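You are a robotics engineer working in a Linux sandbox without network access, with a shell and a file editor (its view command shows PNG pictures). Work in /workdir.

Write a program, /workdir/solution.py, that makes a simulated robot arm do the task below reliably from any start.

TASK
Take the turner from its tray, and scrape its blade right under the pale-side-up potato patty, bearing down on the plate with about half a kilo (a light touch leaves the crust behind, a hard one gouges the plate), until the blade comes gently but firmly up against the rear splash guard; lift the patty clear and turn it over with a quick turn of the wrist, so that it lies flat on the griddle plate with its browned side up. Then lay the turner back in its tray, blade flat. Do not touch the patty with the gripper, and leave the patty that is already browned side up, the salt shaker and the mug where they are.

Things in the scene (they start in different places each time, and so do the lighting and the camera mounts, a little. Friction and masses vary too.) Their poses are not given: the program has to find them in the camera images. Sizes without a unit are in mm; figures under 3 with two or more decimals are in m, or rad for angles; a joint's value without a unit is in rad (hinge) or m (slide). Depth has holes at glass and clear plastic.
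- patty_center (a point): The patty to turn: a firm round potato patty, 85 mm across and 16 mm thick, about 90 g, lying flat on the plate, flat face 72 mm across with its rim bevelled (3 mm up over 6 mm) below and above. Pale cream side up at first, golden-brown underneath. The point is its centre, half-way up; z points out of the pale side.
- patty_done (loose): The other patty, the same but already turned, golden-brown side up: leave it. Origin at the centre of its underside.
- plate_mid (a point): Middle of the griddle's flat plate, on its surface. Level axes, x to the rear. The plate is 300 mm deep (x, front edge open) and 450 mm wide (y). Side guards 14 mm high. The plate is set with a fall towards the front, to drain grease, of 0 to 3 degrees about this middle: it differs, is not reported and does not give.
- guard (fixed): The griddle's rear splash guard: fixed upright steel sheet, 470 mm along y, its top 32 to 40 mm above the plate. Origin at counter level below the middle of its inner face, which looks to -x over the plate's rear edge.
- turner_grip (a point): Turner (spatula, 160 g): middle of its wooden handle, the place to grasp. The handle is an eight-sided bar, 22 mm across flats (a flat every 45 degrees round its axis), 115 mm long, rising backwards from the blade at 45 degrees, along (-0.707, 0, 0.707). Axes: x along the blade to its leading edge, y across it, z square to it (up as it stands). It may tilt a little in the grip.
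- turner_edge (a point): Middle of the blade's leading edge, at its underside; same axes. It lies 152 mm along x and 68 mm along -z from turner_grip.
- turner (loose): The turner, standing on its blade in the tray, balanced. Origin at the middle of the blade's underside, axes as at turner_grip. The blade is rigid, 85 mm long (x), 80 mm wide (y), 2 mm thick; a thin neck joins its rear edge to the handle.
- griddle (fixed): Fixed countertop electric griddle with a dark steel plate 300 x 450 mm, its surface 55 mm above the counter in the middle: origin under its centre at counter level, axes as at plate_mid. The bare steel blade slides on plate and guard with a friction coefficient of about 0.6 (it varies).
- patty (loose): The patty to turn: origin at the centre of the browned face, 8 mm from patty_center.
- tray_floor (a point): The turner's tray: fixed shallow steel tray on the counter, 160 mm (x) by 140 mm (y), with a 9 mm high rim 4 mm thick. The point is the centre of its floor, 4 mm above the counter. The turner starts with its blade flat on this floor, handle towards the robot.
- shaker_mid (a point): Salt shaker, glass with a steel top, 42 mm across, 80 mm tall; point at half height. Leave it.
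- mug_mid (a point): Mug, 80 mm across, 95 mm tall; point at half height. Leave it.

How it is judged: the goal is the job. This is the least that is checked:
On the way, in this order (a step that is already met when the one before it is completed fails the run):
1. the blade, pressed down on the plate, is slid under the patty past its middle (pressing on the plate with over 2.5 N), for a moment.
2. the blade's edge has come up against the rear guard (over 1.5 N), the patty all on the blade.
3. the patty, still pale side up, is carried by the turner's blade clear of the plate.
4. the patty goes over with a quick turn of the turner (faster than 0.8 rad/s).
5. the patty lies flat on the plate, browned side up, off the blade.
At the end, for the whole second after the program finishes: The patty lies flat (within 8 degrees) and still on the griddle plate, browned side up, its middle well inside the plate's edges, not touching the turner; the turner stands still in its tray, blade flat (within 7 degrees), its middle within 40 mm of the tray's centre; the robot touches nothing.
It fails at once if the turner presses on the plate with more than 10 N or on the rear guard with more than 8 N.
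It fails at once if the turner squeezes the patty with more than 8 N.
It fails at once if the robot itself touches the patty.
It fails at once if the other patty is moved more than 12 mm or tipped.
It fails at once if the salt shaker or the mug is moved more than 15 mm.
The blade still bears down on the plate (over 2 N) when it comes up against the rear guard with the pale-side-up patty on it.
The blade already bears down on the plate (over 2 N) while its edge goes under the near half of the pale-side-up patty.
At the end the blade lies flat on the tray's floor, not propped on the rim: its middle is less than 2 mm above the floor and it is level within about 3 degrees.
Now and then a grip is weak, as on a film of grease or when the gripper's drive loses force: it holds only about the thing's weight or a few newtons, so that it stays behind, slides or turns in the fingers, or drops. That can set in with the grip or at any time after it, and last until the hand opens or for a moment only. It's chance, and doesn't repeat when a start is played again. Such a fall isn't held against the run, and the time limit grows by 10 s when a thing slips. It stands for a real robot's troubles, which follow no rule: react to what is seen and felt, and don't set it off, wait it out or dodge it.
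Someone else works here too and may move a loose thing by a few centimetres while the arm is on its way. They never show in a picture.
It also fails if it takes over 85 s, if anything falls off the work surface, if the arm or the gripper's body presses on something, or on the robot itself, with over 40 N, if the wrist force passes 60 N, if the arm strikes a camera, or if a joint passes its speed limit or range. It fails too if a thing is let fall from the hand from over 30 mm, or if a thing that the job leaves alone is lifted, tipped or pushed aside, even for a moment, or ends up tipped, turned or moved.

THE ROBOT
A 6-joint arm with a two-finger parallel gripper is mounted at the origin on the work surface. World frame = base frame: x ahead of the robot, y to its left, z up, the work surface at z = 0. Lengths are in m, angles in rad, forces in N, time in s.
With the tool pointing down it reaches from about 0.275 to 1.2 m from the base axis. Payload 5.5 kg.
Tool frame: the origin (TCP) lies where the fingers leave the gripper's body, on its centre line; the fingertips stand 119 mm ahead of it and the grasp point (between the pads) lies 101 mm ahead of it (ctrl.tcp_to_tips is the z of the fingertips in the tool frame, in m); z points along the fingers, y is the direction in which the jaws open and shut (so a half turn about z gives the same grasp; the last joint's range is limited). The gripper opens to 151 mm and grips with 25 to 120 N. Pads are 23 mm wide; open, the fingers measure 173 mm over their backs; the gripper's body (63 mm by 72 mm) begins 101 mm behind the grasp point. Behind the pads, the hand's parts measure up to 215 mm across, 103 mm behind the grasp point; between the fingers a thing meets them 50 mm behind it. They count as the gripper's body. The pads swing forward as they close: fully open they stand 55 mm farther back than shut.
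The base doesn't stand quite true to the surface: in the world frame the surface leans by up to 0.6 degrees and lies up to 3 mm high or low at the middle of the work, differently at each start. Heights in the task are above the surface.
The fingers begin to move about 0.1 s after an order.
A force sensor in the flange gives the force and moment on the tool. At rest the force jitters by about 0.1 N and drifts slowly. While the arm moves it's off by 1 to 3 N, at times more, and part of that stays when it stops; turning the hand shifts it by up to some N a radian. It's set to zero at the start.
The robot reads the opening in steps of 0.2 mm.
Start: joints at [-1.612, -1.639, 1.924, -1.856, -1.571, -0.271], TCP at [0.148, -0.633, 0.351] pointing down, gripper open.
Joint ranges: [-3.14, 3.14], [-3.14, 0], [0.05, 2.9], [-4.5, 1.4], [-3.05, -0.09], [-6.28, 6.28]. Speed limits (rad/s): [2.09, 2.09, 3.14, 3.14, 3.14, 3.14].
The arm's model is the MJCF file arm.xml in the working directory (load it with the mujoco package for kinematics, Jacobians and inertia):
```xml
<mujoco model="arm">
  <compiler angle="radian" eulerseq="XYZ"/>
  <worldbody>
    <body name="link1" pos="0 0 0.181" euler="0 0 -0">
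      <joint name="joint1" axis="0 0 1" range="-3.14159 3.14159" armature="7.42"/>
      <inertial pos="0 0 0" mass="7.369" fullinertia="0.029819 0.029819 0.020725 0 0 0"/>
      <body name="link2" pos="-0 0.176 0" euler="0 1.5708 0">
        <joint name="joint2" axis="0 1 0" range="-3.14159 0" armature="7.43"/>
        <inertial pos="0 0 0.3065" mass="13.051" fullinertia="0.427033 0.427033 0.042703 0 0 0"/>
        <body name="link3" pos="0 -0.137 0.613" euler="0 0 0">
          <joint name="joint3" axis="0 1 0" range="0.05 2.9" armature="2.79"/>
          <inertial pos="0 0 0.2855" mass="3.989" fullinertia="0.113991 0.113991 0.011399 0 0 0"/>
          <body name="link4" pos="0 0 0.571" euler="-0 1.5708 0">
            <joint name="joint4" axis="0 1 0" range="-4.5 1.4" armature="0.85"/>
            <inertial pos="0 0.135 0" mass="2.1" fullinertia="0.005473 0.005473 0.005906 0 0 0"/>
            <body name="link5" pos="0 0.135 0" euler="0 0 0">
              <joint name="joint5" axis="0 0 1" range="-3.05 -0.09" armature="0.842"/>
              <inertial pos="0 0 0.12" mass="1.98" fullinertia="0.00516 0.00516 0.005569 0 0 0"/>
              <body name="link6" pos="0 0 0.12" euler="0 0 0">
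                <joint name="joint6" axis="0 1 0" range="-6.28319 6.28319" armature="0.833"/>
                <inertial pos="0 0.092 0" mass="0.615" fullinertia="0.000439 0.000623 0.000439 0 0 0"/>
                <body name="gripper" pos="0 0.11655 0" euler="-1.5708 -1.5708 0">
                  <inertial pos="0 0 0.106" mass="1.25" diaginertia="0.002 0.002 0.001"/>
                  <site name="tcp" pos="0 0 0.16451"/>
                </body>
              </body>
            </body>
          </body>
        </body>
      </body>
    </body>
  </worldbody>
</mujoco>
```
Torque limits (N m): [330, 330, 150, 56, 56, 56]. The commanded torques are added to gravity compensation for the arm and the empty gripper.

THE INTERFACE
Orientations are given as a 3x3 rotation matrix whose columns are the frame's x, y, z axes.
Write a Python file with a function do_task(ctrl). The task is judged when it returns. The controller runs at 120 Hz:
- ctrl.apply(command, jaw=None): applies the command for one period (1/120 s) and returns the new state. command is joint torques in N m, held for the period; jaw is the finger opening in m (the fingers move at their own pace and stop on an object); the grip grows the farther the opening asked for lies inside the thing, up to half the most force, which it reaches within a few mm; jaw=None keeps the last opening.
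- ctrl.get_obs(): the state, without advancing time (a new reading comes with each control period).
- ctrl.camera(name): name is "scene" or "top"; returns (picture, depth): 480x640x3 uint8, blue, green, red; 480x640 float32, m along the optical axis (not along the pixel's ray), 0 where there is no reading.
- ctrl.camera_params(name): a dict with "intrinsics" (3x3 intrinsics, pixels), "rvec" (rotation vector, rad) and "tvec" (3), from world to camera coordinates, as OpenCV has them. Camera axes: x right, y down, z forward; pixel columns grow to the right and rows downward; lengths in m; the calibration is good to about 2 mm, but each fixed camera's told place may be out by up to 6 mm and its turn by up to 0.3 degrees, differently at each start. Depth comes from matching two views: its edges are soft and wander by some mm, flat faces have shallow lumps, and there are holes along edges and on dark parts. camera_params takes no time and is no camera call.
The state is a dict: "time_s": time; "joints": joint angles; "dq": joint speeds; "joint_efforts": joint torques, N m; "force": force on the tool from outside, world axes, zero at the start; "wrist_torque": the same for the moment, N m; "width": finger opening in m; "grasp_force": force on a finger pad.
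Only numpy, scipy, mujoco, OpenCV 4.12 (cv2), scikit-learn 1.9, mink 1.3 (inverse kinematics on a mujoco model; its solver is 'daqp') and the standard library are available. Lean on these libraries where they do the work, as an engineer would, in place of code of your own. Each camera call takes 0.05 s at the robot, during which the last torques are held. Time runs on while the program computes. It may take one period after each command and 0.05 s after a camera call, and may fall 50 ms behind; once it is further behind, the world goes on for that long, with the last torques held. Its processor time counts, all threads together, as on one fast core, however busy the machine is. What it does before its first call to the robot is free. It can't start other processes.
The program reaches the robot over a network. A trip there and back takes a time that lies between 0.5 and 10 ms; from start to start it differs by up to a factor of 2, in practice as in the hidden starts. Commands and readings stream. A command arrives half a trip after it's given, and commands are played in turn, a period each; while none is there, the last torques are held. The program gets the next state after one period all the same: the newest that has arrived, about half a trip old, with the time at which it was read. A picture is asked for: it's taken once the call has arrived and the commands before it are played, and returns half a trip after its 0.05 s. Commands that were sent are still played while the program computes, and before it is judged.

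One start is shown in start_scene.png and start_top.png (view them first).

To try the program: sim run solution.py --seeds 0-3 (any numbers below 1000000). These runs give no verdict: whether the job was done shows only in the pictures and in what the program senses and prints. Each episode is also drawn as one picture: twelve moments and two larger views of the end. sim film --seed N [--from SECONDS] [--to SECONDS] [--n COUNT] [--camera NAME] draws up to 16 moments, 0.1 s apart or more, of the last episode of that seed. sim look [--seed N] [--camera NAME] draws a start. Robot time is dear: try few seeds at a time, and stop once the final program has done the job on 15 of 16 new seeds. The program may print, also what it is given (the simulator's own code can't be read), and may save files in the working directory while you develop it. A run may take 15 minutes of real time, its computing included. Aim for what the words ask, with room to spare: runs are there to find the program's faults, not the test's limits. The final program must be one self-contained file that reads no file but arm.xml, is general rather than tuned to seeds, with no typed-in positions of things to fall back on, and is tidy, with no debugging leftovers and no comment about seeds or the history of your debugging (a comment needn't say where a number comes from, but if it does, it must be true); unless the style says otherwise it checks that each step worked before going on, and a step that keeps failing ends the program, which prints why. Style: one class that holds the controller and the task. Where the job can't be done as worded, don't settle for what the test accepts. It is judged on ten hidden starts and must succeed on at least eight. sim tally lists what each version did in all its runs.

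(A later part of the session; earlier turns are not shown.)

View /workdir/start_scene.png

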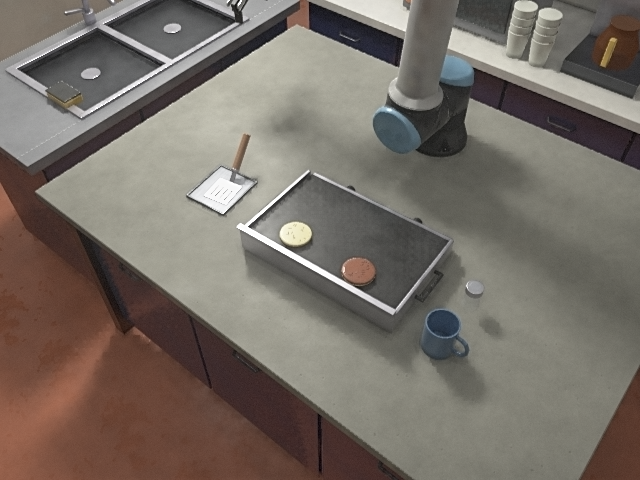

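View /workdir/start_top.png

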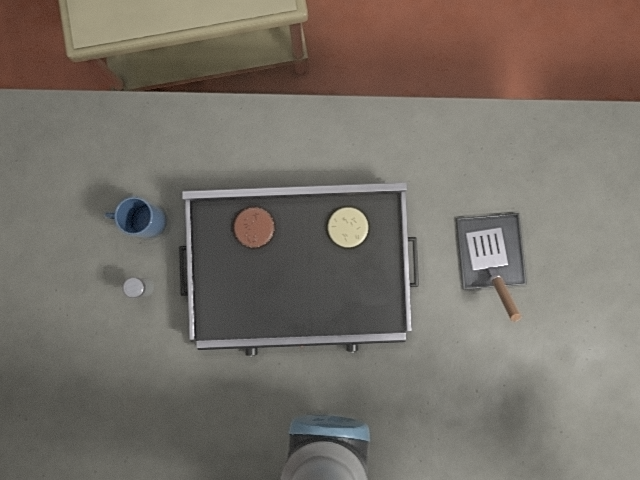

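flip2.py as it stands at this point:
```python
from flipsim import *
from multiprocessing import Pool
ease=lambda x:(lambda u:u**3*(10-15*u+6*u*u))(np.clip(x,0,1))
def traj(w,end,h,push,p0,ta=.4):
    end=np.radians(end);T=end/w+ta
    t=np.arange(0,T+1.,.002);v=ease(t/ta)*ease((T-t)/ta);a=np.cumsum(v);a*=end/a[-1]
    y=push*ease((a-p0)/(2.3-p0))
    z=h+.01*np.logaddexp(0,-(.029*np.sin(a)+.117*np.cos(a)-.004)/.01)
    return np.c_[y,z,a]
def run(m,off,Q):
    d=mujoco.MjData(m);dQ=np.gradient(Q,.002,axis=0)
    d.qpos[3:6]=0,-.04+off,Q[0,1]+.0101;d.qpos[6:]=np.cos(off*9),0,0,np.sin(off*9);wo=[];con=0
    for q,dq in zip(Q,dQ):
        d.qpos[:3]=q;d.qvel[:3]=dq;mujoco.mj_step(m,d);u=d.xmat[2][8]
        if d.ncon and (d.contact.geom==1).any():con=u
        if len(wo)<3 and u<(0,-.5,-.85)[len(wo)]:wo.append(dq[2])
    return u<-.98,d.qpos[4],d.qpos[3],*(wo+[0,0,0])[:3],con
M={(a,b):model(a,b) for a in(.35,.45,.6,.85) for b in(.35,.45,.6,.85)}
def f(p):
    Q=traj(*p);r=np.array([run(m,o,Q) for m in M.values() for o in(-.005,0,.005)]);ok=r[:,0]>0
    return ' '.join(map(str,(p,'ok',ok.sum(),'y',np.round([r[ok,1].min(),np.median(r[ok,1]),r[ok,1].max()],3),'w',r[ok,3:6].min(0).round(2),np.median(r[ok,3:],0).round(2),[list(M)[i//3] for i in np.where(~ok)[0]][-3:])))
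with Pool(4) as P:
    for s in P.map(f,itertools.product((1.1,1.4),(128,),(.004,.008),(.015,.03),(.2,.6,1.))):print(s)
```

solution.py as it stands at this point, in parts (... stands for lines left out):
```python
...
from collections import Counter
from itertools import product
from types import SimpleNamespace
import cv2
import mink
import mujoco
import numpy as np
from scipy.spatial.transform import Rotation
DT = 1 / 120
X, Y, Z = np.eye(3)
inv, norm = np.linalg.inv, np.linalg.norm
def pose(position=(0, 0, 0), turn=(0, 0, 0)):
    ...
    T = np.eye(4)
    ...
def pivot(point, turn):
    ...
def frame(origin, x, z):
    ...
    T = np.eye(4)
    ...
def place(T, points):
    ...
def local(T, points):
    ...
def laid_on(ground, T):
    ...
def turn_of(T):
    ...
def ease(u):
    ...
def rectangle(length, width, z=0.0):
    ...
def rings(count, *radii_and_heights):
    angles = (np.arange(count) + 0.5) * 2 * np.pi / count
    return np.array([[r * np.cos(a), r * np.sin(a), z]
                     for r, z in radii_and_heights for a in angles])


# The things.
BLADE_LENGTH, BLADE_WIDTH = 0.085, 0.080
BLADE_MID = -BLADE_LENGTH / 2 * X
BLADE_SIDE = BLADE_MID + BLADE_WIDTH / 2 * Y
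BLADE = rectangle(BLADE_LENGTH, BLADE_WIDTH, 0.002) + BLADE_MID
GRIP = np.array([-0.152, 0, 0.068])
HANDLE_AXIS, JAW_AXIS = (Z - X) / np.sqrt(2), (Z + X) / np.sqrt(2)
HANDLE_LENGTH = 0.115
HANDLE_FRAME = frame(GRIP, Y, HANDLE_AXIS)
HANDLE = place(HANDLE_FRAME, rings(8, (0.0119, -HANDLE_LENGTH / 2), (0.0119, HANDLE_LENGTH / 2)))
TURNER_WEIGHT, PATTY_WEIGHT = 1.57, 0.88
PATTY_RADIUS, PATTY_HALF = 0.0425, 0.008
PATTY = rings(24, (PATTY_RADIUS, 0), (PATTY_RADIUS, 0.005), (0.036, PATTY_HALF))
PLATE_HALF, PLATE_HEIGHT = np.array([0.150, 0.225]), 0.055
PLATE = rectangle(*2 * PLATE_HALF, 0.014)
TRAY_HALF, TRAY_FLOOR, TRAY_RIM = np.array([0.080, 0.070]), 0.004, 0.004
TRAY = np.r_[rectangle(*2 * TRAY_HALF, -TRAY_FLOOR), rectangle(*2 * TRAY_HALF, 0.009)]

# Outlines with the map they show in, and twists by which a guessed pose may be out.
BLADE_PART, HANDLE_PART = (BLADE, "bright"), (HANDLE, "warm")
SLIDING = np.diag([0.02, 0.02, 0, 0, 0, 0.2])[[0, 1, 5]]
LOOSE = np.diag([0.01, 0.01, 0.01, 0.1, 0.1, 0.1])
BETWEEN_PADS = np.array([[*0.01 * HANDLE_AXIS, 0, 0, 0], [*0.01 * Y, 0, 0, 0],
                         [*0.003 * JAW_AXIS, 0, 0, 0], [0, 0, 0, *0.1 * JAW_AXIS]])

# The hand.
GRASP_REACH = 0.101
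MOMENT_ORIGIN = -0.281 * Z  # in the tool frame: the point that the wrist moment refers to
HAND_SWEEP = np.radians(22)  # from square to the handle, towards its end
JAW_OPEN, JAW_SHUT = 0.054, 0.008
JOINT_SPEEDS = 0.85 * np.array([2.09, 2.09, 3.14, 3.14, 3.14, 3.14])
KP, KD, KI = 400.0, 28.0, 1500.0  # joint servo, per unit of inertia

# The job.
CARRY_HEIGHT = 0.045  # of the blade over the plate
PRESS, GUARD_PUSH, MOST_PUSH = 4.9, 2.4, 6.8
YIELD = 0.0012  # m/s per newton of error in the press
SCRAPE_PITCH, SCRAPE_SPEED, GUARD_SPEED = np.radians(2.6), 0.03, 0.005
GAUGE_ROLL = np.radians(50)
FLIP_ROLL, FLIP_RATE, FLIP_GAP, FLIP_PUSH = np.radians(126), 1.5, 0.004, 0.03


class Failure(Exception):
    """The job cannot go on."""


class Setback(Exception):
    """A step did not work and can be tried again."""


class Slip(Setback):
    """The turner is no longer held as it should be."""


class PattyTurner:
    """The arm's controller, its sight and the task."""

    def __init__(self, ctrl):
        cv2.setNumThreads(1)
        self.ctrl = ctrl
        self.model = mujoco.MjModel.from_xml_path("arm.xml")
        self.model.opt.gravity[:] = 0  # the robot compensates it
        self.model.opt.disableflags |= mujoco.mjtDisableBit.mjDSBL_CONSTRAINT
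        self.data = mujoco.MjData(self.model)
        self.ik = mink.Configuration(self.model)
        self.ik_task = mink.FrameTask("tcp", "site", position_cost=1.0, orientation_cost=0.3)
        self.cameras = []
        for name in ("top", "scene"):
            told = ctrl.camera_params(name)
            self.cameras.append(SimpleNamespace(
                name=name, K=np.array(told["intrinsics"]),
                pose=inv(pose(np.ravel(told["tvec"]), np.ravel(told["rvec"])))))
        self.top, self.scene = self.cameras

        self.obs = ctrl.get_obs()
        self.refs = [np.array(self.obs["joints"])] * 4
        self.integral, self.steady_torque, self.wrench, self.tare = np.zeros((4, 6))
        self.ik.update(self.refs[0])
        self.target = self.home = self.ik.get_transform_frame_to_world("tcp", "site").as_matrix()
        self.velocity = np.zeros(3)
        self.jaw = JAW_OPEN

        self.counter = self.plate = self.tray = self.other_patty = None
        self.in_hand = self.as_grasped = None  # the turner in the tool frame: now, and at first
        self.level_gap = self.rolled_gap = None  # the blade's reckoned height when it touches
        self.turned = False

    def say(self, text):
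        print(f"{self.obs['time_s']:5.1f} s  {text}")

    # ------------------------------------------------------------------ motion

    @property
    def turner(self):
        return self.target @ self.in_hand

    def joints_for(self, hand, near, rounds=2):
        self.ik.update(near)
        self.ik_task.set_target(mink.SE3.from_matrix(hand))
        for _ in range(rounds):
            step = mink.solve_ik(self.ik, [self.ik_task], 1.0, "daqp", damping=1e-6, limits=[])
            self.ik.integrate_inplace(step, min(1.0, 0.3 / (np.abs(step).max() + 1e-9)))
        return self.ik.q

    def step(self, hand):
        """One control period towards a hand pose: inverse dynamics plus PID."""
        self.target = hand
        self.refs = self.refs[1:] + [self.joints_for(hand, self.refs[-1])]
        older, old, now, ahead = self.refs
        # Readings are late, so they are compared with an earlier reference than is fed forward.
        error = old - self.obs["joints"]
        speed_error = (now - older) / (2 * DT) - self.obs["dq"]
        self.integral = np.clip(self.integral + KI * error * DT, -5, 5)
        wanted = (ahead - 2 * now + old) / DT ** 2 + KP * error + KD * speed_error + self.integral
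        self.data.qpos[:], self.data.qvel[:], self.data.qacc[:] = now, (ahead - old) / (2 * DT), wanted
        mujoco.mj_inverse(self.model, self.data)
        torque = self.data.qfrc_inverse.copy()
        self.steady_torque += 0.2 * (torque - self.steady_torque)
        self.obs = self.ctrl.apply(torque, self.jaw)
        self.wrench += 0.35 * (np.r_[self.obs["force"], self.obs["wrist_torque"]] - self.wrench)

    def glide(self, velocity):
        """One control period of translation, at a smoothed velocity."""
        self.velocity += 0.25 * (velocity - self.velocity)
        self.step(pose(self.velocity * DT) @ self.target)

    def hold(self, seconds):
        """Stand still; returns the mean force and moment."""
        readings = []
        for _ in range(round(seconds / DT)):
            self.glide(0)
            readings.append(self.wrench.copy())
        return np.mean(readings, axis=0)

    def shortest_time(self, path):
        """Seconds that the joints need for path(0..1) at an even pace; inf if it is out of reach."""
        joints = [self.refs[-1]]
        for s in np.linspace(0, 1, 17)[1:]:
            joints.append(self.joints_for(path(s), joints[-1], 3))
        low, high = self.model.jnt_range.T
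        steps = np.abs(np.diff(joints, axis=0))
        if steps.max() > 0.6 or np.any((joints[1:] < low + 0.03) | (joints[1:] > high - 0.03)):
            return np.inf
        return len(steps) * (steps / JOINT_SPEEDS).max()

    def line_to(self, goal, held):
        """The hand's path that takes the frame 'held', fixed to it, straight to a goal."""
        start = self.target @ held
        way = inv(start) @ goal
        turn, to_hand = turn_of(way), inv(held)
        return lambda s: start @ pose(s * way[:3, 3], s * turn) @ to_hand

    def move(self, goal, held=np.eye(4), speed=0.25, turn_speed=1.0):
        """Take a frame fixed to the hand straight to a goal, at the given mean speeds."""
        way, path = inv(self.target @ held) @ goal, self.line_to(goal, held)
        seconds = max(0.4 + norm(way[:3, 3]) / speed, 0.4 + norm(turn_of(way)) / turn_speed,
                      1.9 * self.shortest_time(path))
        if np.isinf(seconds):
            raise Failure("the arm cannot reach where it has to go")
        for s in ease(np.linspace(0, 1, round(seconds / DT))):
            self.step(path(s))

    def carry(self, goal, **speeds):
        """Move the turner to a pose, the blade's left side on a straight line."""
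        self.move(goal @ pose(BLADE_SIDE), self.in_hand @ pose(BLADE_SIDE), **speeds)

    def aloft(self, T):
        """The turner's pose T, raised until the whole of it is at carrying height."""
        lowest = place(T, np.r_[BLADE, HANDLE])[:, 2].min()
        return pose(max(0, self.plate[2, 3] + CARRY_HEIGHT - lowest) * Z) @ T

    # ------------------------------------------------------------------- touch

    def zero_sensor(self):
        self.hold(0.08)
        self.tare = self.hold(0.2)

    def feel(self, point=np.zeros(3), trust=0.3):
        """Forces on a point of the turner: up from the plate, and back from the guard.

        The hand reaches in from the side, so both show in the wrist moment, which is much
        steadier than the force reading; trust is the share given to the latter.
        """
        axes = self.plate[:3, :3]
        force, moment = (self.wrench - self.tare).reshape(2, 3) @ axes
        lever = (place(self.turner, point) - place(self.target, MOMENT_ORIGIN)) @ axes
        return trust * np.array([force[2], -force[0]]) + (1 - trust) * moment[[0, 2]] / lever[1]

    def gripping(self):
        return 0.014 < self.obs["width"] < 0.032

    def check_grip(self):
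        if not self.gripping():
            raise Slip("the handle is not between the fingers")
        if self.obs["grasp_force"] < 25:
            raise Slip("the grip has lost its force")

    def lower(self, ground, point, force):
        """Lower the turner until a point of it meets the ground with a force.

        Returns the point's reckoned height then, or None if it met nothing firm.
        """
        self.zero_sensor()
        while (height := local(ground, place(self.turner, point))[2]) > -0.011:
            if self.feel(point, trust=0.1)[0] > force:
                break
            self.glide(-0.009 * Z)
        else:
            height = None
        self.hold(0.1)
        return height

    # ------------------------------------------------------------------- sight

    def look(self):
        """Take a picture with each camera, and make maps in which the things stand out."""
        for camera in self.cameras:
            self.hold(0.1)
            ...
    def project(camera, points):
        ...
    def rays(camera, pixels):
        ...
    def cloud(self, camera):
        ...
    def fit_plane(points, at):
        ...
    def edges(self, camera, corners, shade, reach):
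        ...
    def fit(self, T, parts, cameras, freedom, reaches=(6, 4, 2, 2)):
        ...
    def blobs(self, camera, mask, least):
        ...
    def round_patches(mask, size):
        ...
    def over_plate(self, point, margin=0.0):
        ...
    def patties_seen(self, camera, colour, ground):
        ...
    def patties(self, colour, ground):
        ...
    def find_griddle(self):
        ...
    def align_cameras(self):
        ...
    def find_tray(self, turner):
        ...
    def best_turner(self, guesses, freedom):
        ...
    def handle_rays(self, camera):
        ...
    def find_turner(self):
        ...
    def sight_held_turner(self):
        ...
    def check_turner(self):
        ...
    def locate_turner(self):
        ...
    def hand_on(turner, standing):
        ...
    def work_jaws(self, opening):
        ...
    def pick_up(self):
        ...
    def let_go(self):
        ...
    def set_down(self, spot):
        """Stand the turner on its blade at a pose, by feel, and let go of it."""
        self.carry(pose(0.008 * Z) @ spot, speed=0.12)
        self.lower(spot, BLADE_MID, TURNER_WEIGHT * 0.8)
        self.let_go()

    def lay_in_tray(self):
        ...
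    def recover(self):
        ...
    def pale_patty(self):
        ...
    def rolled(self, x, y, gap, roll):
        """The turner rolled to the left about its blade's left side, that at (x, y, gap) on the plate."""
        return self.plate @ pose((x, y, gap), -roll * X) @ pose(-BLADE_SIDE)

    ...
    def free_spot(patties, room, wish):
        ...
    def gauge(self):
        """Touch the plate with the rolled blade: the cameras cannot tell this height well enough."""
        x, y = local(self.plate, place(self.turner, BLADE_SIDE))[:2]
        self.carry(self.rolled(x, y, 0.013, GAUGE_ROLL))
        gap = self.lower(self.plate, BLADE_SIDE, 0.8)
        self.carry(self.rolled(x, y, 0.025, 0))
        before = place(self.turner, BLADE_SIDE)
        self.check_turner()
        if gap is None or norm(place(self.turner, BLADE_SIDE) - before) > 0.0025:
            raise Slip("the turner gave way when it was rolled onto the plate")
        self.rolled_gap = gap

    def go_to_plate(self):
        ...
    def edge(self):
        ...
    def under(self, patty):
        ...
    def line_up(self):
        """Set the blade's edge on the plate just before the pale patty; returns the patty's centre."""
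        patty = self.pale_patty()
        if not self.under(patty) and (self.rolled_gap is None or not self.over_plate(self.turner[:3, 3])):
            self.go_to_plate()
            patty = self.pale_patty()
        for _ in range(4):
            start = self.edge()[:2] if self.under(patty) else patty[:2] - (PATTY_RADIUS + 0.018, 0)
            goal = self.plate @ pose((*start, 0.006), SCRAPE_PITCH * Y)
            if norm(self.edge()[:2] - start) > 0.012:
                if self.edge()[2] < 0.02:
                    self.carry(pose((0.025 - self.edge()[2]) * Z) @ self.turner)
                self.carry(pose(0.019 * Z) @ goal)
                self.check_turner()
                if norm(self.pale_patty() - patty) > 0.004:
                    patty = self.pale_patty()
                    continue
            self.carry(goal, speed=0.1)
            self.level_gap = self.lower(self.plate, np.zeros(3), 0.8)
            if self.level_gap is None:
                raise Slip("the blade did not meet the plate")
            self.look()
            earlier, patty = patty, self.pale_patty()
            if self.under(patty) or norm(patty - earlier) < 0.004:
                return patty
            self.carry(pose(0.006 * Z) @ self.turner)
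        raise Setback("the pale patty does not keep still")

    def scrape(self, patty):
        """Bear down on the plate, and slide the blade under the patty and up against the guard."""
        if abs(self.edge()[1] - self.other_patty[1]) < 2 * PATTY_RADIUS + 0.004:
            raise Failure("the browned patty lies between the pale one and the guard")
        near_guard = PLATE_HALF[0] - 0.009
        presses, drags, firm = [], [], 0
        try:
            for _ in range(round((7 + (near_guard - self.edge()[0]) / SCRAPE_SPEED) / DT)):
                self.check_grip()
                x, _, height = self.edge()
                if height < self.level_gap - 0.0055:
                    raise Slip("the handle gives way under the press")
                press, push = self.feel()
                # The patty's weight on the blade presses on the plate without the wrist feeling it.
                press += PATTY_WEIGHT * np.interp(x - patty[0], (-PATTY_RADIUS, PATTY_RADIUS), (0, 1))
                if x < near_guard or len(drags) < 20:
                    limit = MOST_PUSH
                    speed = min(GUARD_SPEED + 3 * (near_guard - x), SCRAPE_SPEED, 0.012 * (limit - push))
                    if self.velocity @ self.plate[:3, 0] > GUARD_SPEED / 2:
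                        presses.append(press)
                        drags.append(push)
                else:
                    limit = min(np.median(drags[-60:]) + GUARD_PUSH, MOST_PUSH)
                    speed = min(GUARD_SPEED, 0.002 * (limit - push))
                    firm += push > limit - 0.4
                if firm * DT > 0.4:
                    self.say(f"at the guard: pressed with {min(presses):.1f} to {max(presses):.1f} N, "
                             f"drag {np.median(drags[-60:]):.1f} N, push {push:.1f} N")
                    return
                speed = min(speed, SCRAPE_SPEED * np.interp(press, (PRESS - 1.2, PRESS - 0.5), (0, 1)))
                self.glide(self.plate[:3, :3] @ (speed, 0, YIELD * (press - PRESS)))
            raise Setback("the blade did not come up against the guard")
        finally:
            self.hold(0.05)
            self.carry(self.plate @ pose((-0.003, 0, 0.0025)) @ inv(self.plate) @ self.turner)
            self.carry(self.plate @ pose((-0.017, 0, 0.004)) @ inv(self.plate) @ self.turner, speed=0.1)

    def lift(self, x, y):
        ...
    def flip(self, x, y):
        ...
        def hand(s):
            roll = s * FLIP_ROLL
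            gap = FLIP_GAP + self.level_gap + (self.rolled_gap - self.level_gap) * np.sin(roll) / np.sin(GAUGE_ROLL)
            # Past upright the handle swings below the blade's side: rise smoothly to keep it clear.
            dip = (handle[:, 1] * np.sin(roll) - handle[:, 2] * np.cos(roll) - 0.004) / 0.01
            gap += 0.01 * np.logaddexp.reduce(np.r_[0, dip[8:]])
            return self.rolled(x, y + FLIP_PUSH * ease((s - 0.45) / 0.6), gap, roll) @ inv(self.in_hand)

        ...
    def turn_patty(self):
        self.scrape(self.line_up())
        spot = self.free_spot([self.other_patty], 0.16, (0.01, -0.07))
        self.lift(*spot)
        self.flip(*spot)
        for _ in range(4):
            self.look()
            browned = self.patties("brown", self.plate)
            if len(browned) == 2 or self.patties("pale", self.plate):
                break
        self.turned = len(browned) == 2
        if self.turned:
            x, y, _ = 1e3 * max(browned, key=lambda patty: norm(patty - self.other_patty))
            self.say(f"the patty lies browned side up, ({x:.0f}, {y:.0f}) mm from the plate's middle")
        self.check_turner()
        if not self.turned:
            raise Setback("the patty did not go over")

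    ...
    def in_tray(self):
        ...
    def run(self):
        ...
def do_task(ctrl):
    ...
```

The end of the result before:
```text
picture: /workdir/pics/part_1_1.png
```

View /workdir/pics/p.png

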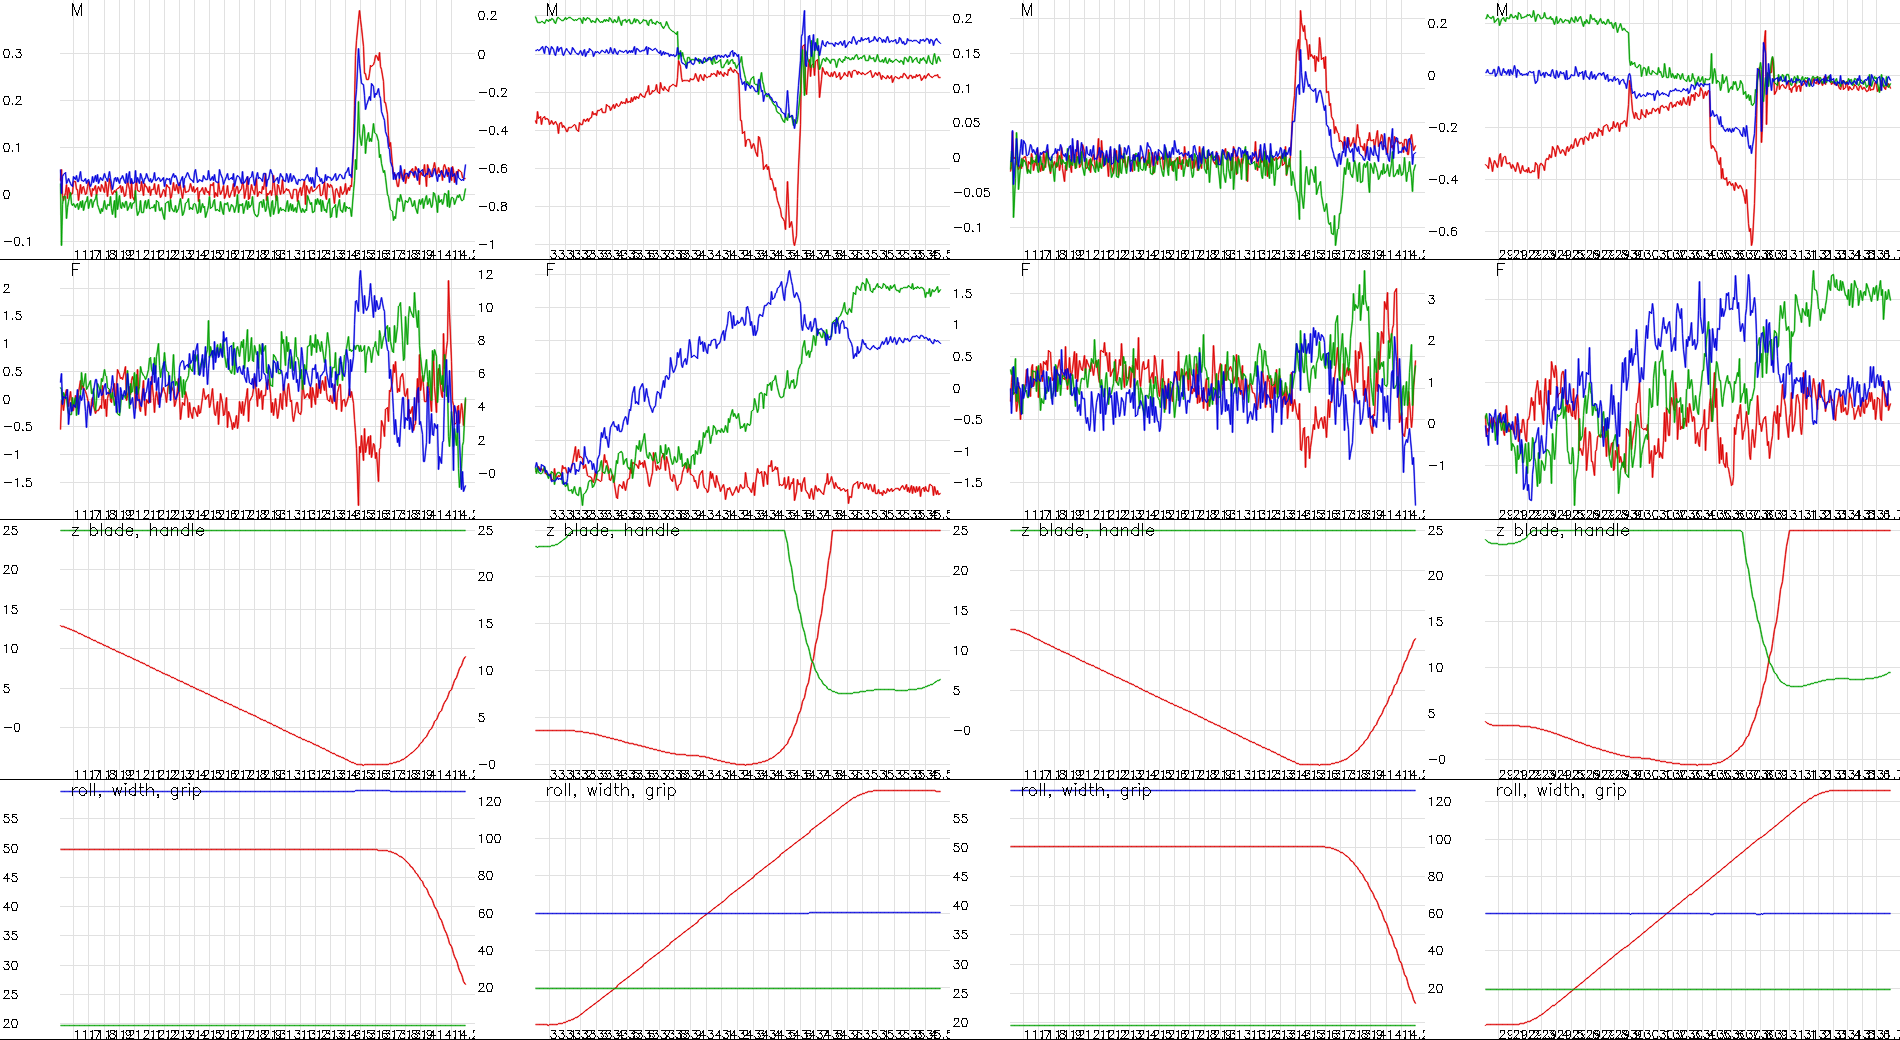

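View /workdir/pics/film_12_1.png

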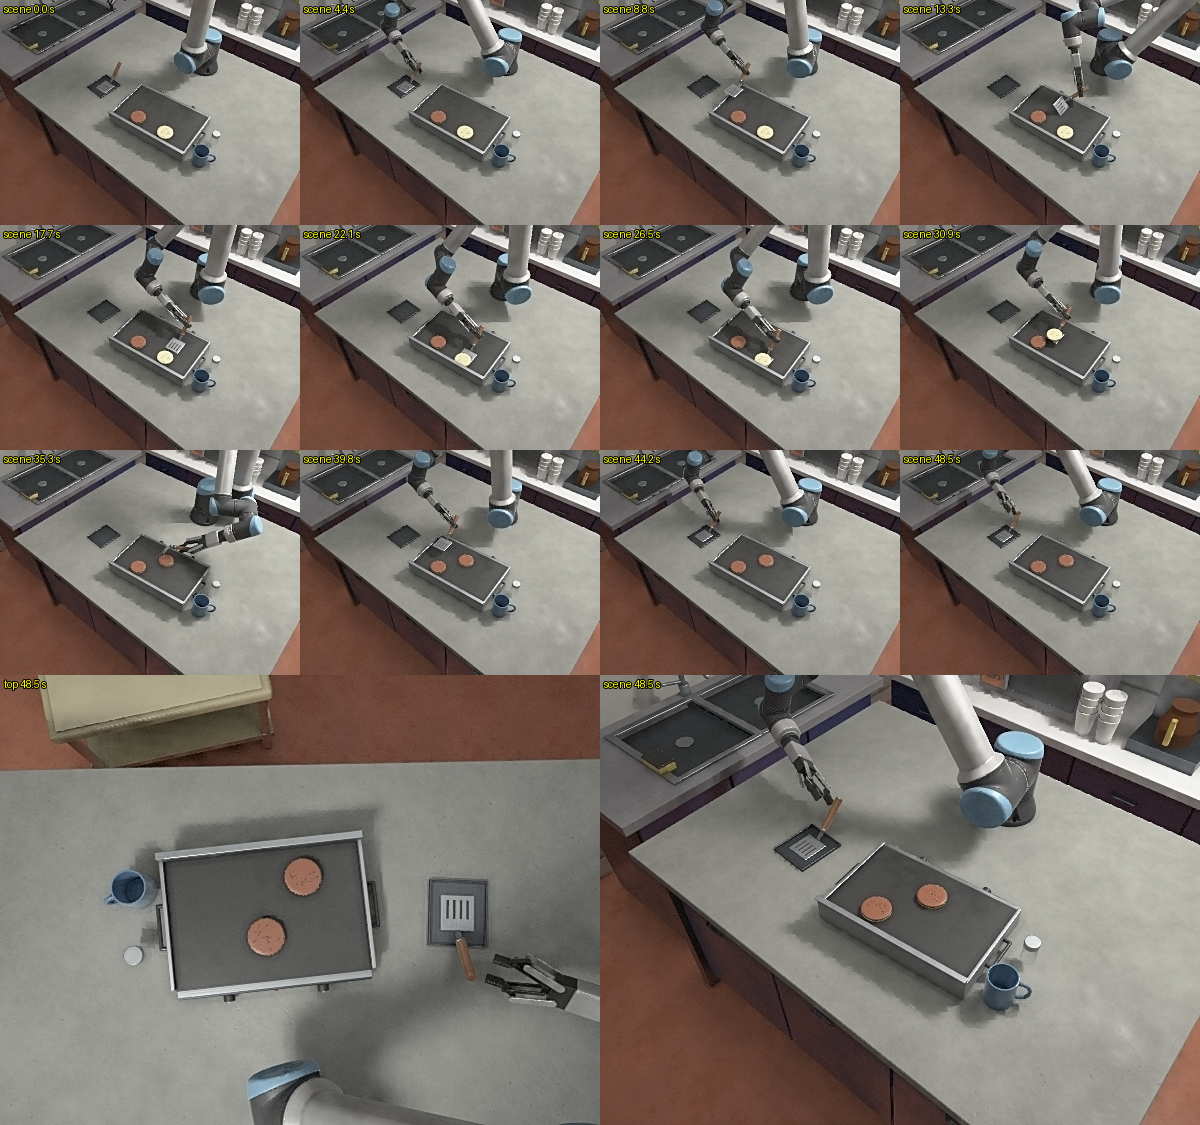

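```bash
cd /workdir; sed -i 's/def traj(w,end,h,push,p0,ta=.4)/def traj(w,end,h,push,p0,k,a0,ta=.4)/; s/    z=h+.01/    z=h+k*.1*np.logaddexp(0,(a-a0)\/.1)+.01/; s/itertools.product((1.1,1.4).*)):print/itertools.product((1.2,),(126,),(.004,),(.03,.04),(1.,),(0,.01,.018),(.9,1.15))):print/' flip2.py; python flip2.py
python - <<'E'
s=open('solution.py').read()
def rep(a,b):
    global s
    assert s.count(a)==1,(a,s.count(a)); s=s.replace(a,b)
a=s.index("    def feel(");b=s.index("    def gripping")
s=s[:a]+'''    def feel(self):
        """Forces on the blade's edge: up from the plate, and back from the guard.

        The hand reaches in from the side, so both also show in the wrist moment, which is
        much steadier than the force reading.
        """
        axes = self.plate[:3, :3]
        force, moment = (self.wrench - self.tare).reshape(2, 3) @ axes
        lever = (self.turner[:3, 3] - place(self.target, MOMENT_ORIGIN)) @ axes
        return 0.35 * np.array([force[2], -force[0]]) + 0.65 * moment[[0, 2]] / lever[1]

'''+s[b:]
a=s.index("    def lower(");b=s.index("    # ------------------------------------------------------------------- sight")
s=s[:a]+'''    def lower(self, ground, point, moment=TOUCH_MOMENT):
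        """Lower the turner until a point of it meets the ground, as told by the wrist moment.

        Returns the point's reckoned height then, or None if it met nothing firm.
        """
        self.zero_sensor()
        speed = 0.0
        while (height := local(ground, place(self.turner, point))[2]) > -0.012:
            felt = self.wrench - self.tare
            if norm(felt[3:]) > moment or felt[2] > 3:
                break
            speed = min(speed + 0.05 * DT, 0.01)
            self.glide(-speed * Z)
        else:
            height = None
        self.hold(0.1)
        return height

'''+s[b:]
rep("BLADE_MID, TURNER_WEIGHT * 0.8)","BLADE_MID, STANDING_MOMENT)")
rep("BLADE_SIDE, 0.8)","BLADE_SIDE)");rep("np.zeros(3), 0.8)","np.zeros(3))")
rep("TURNER_WEIGHT, PATTY_WEIGHT = 1.57, 0.88\nPATTY_RADIUS, PATTY_HALF = 0.0425, 0.008","PATTY_RADIUS, PATTY_HALF, PATTY_WEIGHT = 0.0425, 0.008, 0.88")
rep("PRESS, GUARD_PUSH, MOST_PUSH = 4.9, 2.4, 6.8","TOUCH_MOMENT, STANDING_MOMENT = 0.12, 0.5  # at the wrist: a graze, most of the turner's weight\nPRESS = 4.9\nMOST_DRAG = 9.0\nGUARD_PUSH, GUARD_RISE = 7.0, (2.3, 3.0)  # in all at the guard; least and most over the drag")
rep("0.85 * np.array([2.09","0.87 * np.array([2.09")
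a=s.index("                # The patty's weight on");b=s.index("                    speed = min(GUARD_SPEED, 0.002")
s=s[:a]+'''                drag = np.median(drags[-40:]) if drags else 0.0
                # The patty loads the blade without the wrist feeling it: with its weight,
                # and with more when its rim rubs on the guard, which shows as high drag.
                load = PATTY_WEIGHT + np.clip(drag - 4, 0, 1.2)
                press += load * np.interp(x - patty[0], (-PATTY_RADIUS, PATTY_RADIUS), (0, 1))
                if x < near_guard or len(drags) < 20:
                    speed = min(GUARD_SPEED + 3 * max(0, near_guard - x), 0.012 * (MOST_DRAG - push))
                    if self.velocity @ self.plate[:3, 0] > GUARD_SPEED / 2:
                        presses.append(press)
                        drags.append(push)
                else:
                    limit = drag + np.clip(GUARD_PUSH - drag, *GUARD_RISE)
'''+s[b:]
rep("drag {np.median(drags[-60:]):.1f}","drag {drag:.1f}")
rep("""            # Past upright""","""            # Rising a little while it pushes, the blade does not wedge the patty's foot into the plate.
            gap += 0.001 * np.logaddexp(0, (roll - 1.1) / 0.1)
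            # Past upright""")
rep("0.16, (0.01, -0.07))","0.16, (0.01, -0.09 if self.other_patty[1] > 0 else 0.03))")
open('solution.py','w').write(s)
E
cat solution.py e3.py log.py > t.py; sim run t.py --seeds 1,3,4,5,6,7
```

```text
(1.2, 126, 0.004, 0.03, 1.0, 0, 0.9) ok 42 y [0.07  0.076 0.096] w [1.2  1.19 1.07] [ 1.2   1.2   1.2  -0.32] [(0.45, 0.35), (0.45, 0.35), (0.6, 0.35)]
(1.2, 126, 0.004, 0.03, 1.0, 0, 1.15) ok 42 y [0.07  0.076 0.096] w [1.2  1.19 1.07] [ 1.2   1.2   1.2  -0.32] [(0.45, 0.35), (0.45, 0.35), (0.6, 0.35)]
(1.2, 126, 0.004, 0.03, 1.0, 0.01, 0.9) ok 45 y [0.069 0.074 0.109] w [1.2  0.27 0.07] [ 1.2   1.2   1.2  -0.24] [(0.35, 0.35), (0.35, 0.35), (0.35, 0.35)]
(1.2, 126, 0.004, 0.03, 1.0, 0.01, 1.15) ok 44 y [0.071 0.075 0.114] w [1.18 0.12 0.01] [ 1.2   1.2   1.2  -0.27] [(0.35, 0.35), (0.35, 0.35), (0.45, 0.35)]
(1.2, 126, 0.004, 0.03, 1.0, 0.018, 0.9) ok 46 y [0.067 0.072 0.091] w [1.2  1.19 1.1 ] [ 1.2   1.2   1.2  -0.11] [(0.35, 0.35), (0.35, 0.35)]
(1.2, 126, 0.004, 0.03, 1.0, 0.018, 1.15) ok 45 y [0.069 0.073 0.11 ] w [1.19 0.1  0.01] [ 1.2   1.2   1.2  -0.18] [(0.35, 0.35), (0.35, 0.35), (0.35, 0.35)]
(1.2, 126, 0.004, 0.04, 1.0, 0, 0.9) ok 42 y [0.075 0.081 0.095] w [1.2 1.2 1.2] [ 1.2   1.2   1.2  -0.41] [(0.45, 0.35), (0.45, 0.35), (0.6, 0.35)]
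(1.2, 126, 0.004, 0.04, 1.0, 0, 1.15) ok 42 y [0.075 0.081 0.095] w [1.2 1.2 1.2] [ 1.2   1.2   1.2  -0.41] [(0.45, 0.35), (0.45, 0.35), (0.6, 0.35)]
(1.2, 126, 0.004, 0.04, 1.0, 0.01, 0.9) ok 44 y [0.071 0.077 0.11 ] w [1.2  0.96 0.67] [ 1.2   1.2   1.2  -0.36] [(0.35, 0.35), (0.35, 0.35), (0.6, 0.35)]
(1.2, 126, 0.004, 0.04, 1.0, 0.01, 1.15) ok 43 y [0.074 0.08  0.107] w [1.2  1.08 0.85] [ 1.2   1.2   1.2  -0.33] [(0.35, 0.35), (0.45, 0.35), (0.45, 0.35)]
(1.2, 126, 0.004, 0.04, 1.0, 0.018, 0.9) ok 46 y [0.069 0.073 0.091] w [1.2 1.2 1.2] [ 1.2   1.2   1.2  -0.15] [(0.35, 0.35), (0.35, 0.35)]
(1.2, 126, 0.004, 0.04, 1.0, 0.018, 1.15) ok 45 y [0.071 0.076 0.125] w [0.6 0.  0. ] [ 1.2  1.2  1.2 -0.3] [(0.35, 0.35), (0.35, 0.35), (0.35, 0.35)]
seed 1: ran (45.15 s, 0.07 s of it while the program computed)
  peaks (forces smoothed over 0.04 s; joint_speed as a share of its limit): {'wrist_N': 8.14, 'joint_speed': 0.88}
  printed:
    log 73721
      0.8 s     turner None True
      1.3 s     turner (array([-0.9, 13.3,  0. ]), array([0. , 0. , 3.4])) True
      3.6 s     turner (array([-0.9, 13.4,  0. ]), array([0. , 0. , 3.3])) True
      6.7 s     sight True [-0.6  0.7  0.5] -1.4 seen 1.00
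      6.7 s  holding the turner
     10.0 s     sight True [-0.  -1.4  0.7] -0.7 seen 1.00
     13.6 s     touch -4.5
     15.1 s     sight True [-0.1 -1.3  0.7] -0.8 seen 1.00
     16.4 s     sight True [-0.2 -1.6  0.3] -0.4 seen 1.00
     18.3 s     touch -2.0
     18.6 s     scrape [0.082 0.086 0.008] other [ 0.077 -0.091  0.008]
     25.3 s  at the guard: pressed with 3.9 to 6.4 N, drag 5.1 N, push 7.4 N
     26.4 s     stop [148.3  85.6  -1.2]
     28.9 s     sight True [-0.6 -1.7 -0.8] -0.2 seen 0.76
     31.7 s  turned the wrist at 1.3 rad/s
     35.2 s  the patty lies browned side up, (-23, 119) mm from the plate's middle
     35.5 s     sight True [-1.   3.  -0.9] 1.3 seen 1.00
     38.2 s     sight True [-2.1  4.9 -2.1] 1.2 seen 0.78
     39.3 s     sight True [-2.   4.9 -1. ] 0.8 seen 0.99
     41.1 s     touch 0.8
     43.6 s     turner (array([-0.3,  0.2, -0. ]), array([-0. ,  0. ,  0.6])) True
     43.6 s  done: the turner stands in its tray
     43.6 s     end [array([ 0.077, -0.091,  0.008]), array([-0.023,  0.119,  0.008])]
seed 3: ran (44.32 s, 0.05 s of it while the program computed)
  peaks (forces smoothed over 0.04 s; joint_speed as a share of its limit): {'wrist_N': 8.3, 'joint_speed': 0.89}
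  printed:
    log 93534
      0.8 s     turner None True
      1.3 s     turner (array([-5. , -5.8,  0. ]), array([0. , 0. , 1.1])) True
      3.7 s     turner (array([-4.9, -5.8,  0. ]), array([0. , 0. , 1.1])) True
      6.8 s     sight True [2.5 0.9 1.7] -1.0 seen 0.98
      6.8 s  holding the turner
     10.0 s     sight True [3.4 0.5 1.5] -0.6 seen 0.98
     13.0 s     touch 1.0
     14.5 s     sight True [3.4 0.4 1.4] -0.6 seen 0.98
     15.5 s     sight True [3.1 0.6 1.6] -0.8 seen 0.99
     17.1 s     touch 1.0
     17.4 s     scrape [ 0.08  -0.097  0.008] other [0.087 0.088 0.008]
     24.2 s  at the guard: pressed with 3.9 to 5.6 N, drag 4.2 N, push 7.6 N
     25.3 s     stop [148.3 -96.9   0.7]
     27.6 s     sight True [3.3 1.4 7.4] -0.5 seen 0.71
     30.9 s  turned the wrist at 1.1 rad/s
     34.9 s  the patty lies browned side up, (-36, -42) mm from the plate's middle
     35.2 s     sight True [4.1 6.4 2.9] 1.9 seen 0.98
     37.1 s     sight True [3.4 7.1 0.3] 2.8 seen 0.63
     38.2 s     sight True [3.3 6.3 1.5] 2.0 seen 0.98
     40.3 s     touch -1.5
     42.8 s     turner (array([0.1, 0.6, 0. ]), array([0. , 0. , 0.7])) True
     42.8 s  done: the turner stands in its tray
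     42.8 s     end [array([0.087, 0.088, 0.008]), array([-0.036, -0.042,  0.008])]
seed 4: ran (44.72 s, 0.07 s of it while the program computed)
  peaks (forces smoothed over 0.04 s; joint_speed as a share of its limit): {'wrist_N': 7.49, 'joint_speed': 0.88}
  printed:
    log 96718
      0.8 s     turner None True
      1.3 s     turner (array([  3.3, -12.3,   0. ]), array([-0.,  0.,  0.])) True
      3.6 s     turner (array([  3.2, -12.3,   0. ]), array([-0., -0., -0.])) True
      6.8 s     sight True [-1.2 -1.2 -5. ] -1.7 seen 0.99
      6.8 s  holding the turner
      9.9 s     sight True [ 0.6  0.1 -1.7] -0.9 seen 1.00
     13.0 s     touch 0.8
     14.6 s     sight True [ 0.5  0.2 -1.4] -1.2 seen 1.00
     15.8 s     sight True [ 1.4  0.7 -0.4] -0.5 seen 1.00
     17.7 s     touch -0.9
     17.9 s     scrape [0.09  0.102 0.008] other [ 0.08  -0.091  0.008]
     24.6 s  at the guard: pressed with 3.9 to 6.3 N, drag 4.4 N, push 6.9 N
     25.6 s     stop [148.4 102.1  -0.5]
     28.1 s     sight True [ 0.1  0.3 -1.1] -0.8 seen 0.72
     31.0 s  turned the wrist at 1.4 rad/s
     34.4 s  the patty lies browned side up, (-21, 116) mm from the plate's middle
     34.7 s     sight True [-1.1  5.9 -4.2] 1.6 seen 0.99
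     37.2 s     sight True [-3.4  5.2 -8.8] 2.2 seen 0.66
     38.3 s     sight True [-3.3  4.5 -8.9] 1.2 seen 1.00
     40.7 s     touch -5.0
     43.2 s     turner (array([-0.4,  1.7,  0. ]), array([-0. , -0. ,  0.4])) True
     43.2 s  done: the turner stands in its tray
     43.2 s     end [array([ 0.08 , -0.091,  0.008]), array([-0.021,  0.116,  0.008])]
seed 5: ran (43.92 s, 0.07 s of it while the program computed)
  peaks (forces smoothed over 0.04 s; joint_speed as a share of its limit): {'wrist_N': 7.94, 'joint_speed': 0.88}
  printed:
    log 21122
      0.8 s     turner None True
      1.3 s     turner (array([ 11.5, -12. ,   0. ]), array([0. , 0. , 5.3])) True
      3.7 s     turner (array([ 11.6, -12. ,  -0. ]), array([-0. , -0. ,  5.3])) True
      6.8 s     sight True [ 0.7 -0.8 -2. ] -1.2 seen 1.00
      6.8 s  holding the turner
     10.2 s     sight True [ 2.9 -1.2 -0.3] -0.3 seen 1.00
     13.4 s     touch -0.5
     15.0 s     sight True [ 2.9 -1.2  0.1] -0.6 seen 1.00
     15.9 s     sight True [ 2.6 -1.  -0.1] -0.8 seen 1.00
     17.6 s     touch 0.1
     17.9 s     scrape [ 0.079 -0.086  0.008] other [0.071 0.115 0.008]
     24.7 s  at the guard: pressed with 3.9 to 5.4 N, drag 3.9 N, push 7.4 N
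     25.7 s     stop [147.9 -85.6  -0.6]
     28.1 s     sight True [ 2.2 -0.9  0.3] -0.6 seen 0.76
     30.9 s  turned the wrist at 1.3 rad/s
     34.3 s  the patty lies browned side up, (-20, -42) mm from the plate's middle
     34.6 s     sight True [ 2.5  4.2 -0.5] 2.1 seen 0.96
     36.5 s     sight True [ 0.9  5.3 -1. ] 1.3 seen 0.88
     37.7 s     sight True [ 1.1  4.  -2. ] 1.5 seen 1.00
     39.9 s     touch -2.9
     42.4 s     turner (array([-0.2,  1.4, -0. ]), array([ 0. , -0. ,  0.7])) True
     42.4 s  done: the turner stands in its tray
     42.4 s     end [array([0.071, 0.115, 0.008]), array([-0.02 , -0.042,  0.008])]
seed 6: ran (44.21 s)
  peaks (forces smoothed over 0.04 s; joint_speed as a share of its limit): {'wrist_N': 8.14, 'joint_speed': 0.87}
  printed:
    log 1712
      0.8 s     turner None True
      1.2 s     turner (array([-10.6,  -1.2,  -0. ]), array([-0. ,  0. ,  0.7])) True
      3.6 s     turner (array([-10.5,  -1. ,  -0. ]), array([0. , 0. , 0.6])) True
      6.7 s     sight True [ 1.8 -0.2 -1.5] -1.2 seen 1.00
      6.7 s  holding the turner
      9.9 s     sight True [ 0.2  0.6 -1.7] -0.6 seen 1.00
     13.0 s     touch 0.2
     14.5 s     sight True [ 0.3  0.5 -1.5] -0.5 seen 1.00
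     15.4 s     sight True [ 0.5  0.6 -1.5] -0.8 seen 1.00
     17.3 s     touch -1.5
     17.6 s     scrape [ 0.07  -0.085  0.008] other [0.085 0.089 0.008]
     24.8 s  at the guard: pressed with 4.0 to 5.6 N, drag 4.4 N, push 7.4 N
     25.8 s     stop [148.  -85.4  -2. ]
     28.2 s     sight True [-0.   0.4 -3. ] -0.5 seen 0.73
     31.1 s  turned the wrist at 1.3 rad/s
     34.5 s  the patty lies browned side up, (-27, -39) mm from the plate's middle
     34.8 s     sight True [ 0.8  4.6 -1.9] 1.4 seen 0.89
     36.7 s     sight True [ 2.6  3.9 -4. ] 1.7 seen 0.61
     37.8 s     sight True [ 2.4  3.6 -2.6] 0.8 seen 0.87
     40.2 s     touch -4.5
     42.7 s     turner (array([-0.2,  1.6,  0. ]), array([-0. , -0. ,  1.1])) True
     42.7 s  done: the turner stands in its tray
     42.7 s     end [array([0.085, 0.089, 0.008]), array([-0.027, -0.039,  0.008])]
seed 7: ran (44.68 s)
  peaks (forces smoothed over 0.04 s; joint_speed as a share of its limit): {'wrist_N': 8.2, 'joint_speed': 0.88}
  printed:
    log 98676
      0.8 s     turner None True
      1.2 s     turner (array([  5.4, -14.2,   0. ]), array([ 0. , -0. ,  0.4])) True
      3.6 s     turner (array([  5.4, -14.3,  -0. ]), array([ 0. , -0. ,  0.3])) True
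      6.8 s     sight True [-0.1  0.6 -0.3] -1.2 seen 0.84
      6.8 s  holding the turner
     10.0 s     sight True [-0.6  0.2 -1.4] -0.4 seen 0.97
     13.3 s     touch -2.0
     14.9 s     sight True [-0.4  0.1 -1.4] -0.5 seen 0.98
     16.2 s     sight True [-0.2  0.2 -0.6] 0.0 seen 0.98
     18.0 s     touch -0.7
     18.3 s     scrape [0.088 0.099 0.008] other [ 0.076 -0.102  0.008]
     24.7 s  at the guard: pressed with 3.9 to 5.9 N, drag 4.0 N, push 7.0 N
     25.7 s     stop [148.5  99.4  -0.4]
     28.2 s     sight True [-0.5  0.1 -1.6] 0.1 seen 0.71
     31.0 s  turned the wrist at 1.3 rad/s
     34.6 s  the patty lies browned side up, (-16, 119) mm from the plate's middle
     34.9 s     sight True [-0.5  4.4 -1. ] 1.5 seen 0.96
     37.4 s     sight True [ 1.1  3.3 -6.7] 1.8 seen 0.63
     38.7 s     sight True [ 0.1  4.3 -0.5] 0.4 seen 0.80
     40.7 s     touch -0.8
     43.2 s     turner (array([ 0.1,  0.8, -0. ]), array([ 0. , -0. ,  1.4])) True
     43.2 s  done: the turner stands in its tray
     43.2 s     end [array([ 0.076, -0.102,  0.008]), array([-0.016,  0.119,  0.008])]
seed 1 drawn, picture: /workdir/pics/film_18_1.png
seed 3 drawn, picture: /workdir/pics/film_18_3.png
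seed 4 drawn, picture: /workdir/pics/film_18_4.png
seed 5 drawn, picture: /workdir/pics/film_18_5.png
seed 6 drawn, picture: /workdir/pics/film_18_6.png
seed 7 drawn, picture: /workdir/pics/film_18_7.png
6 run
```

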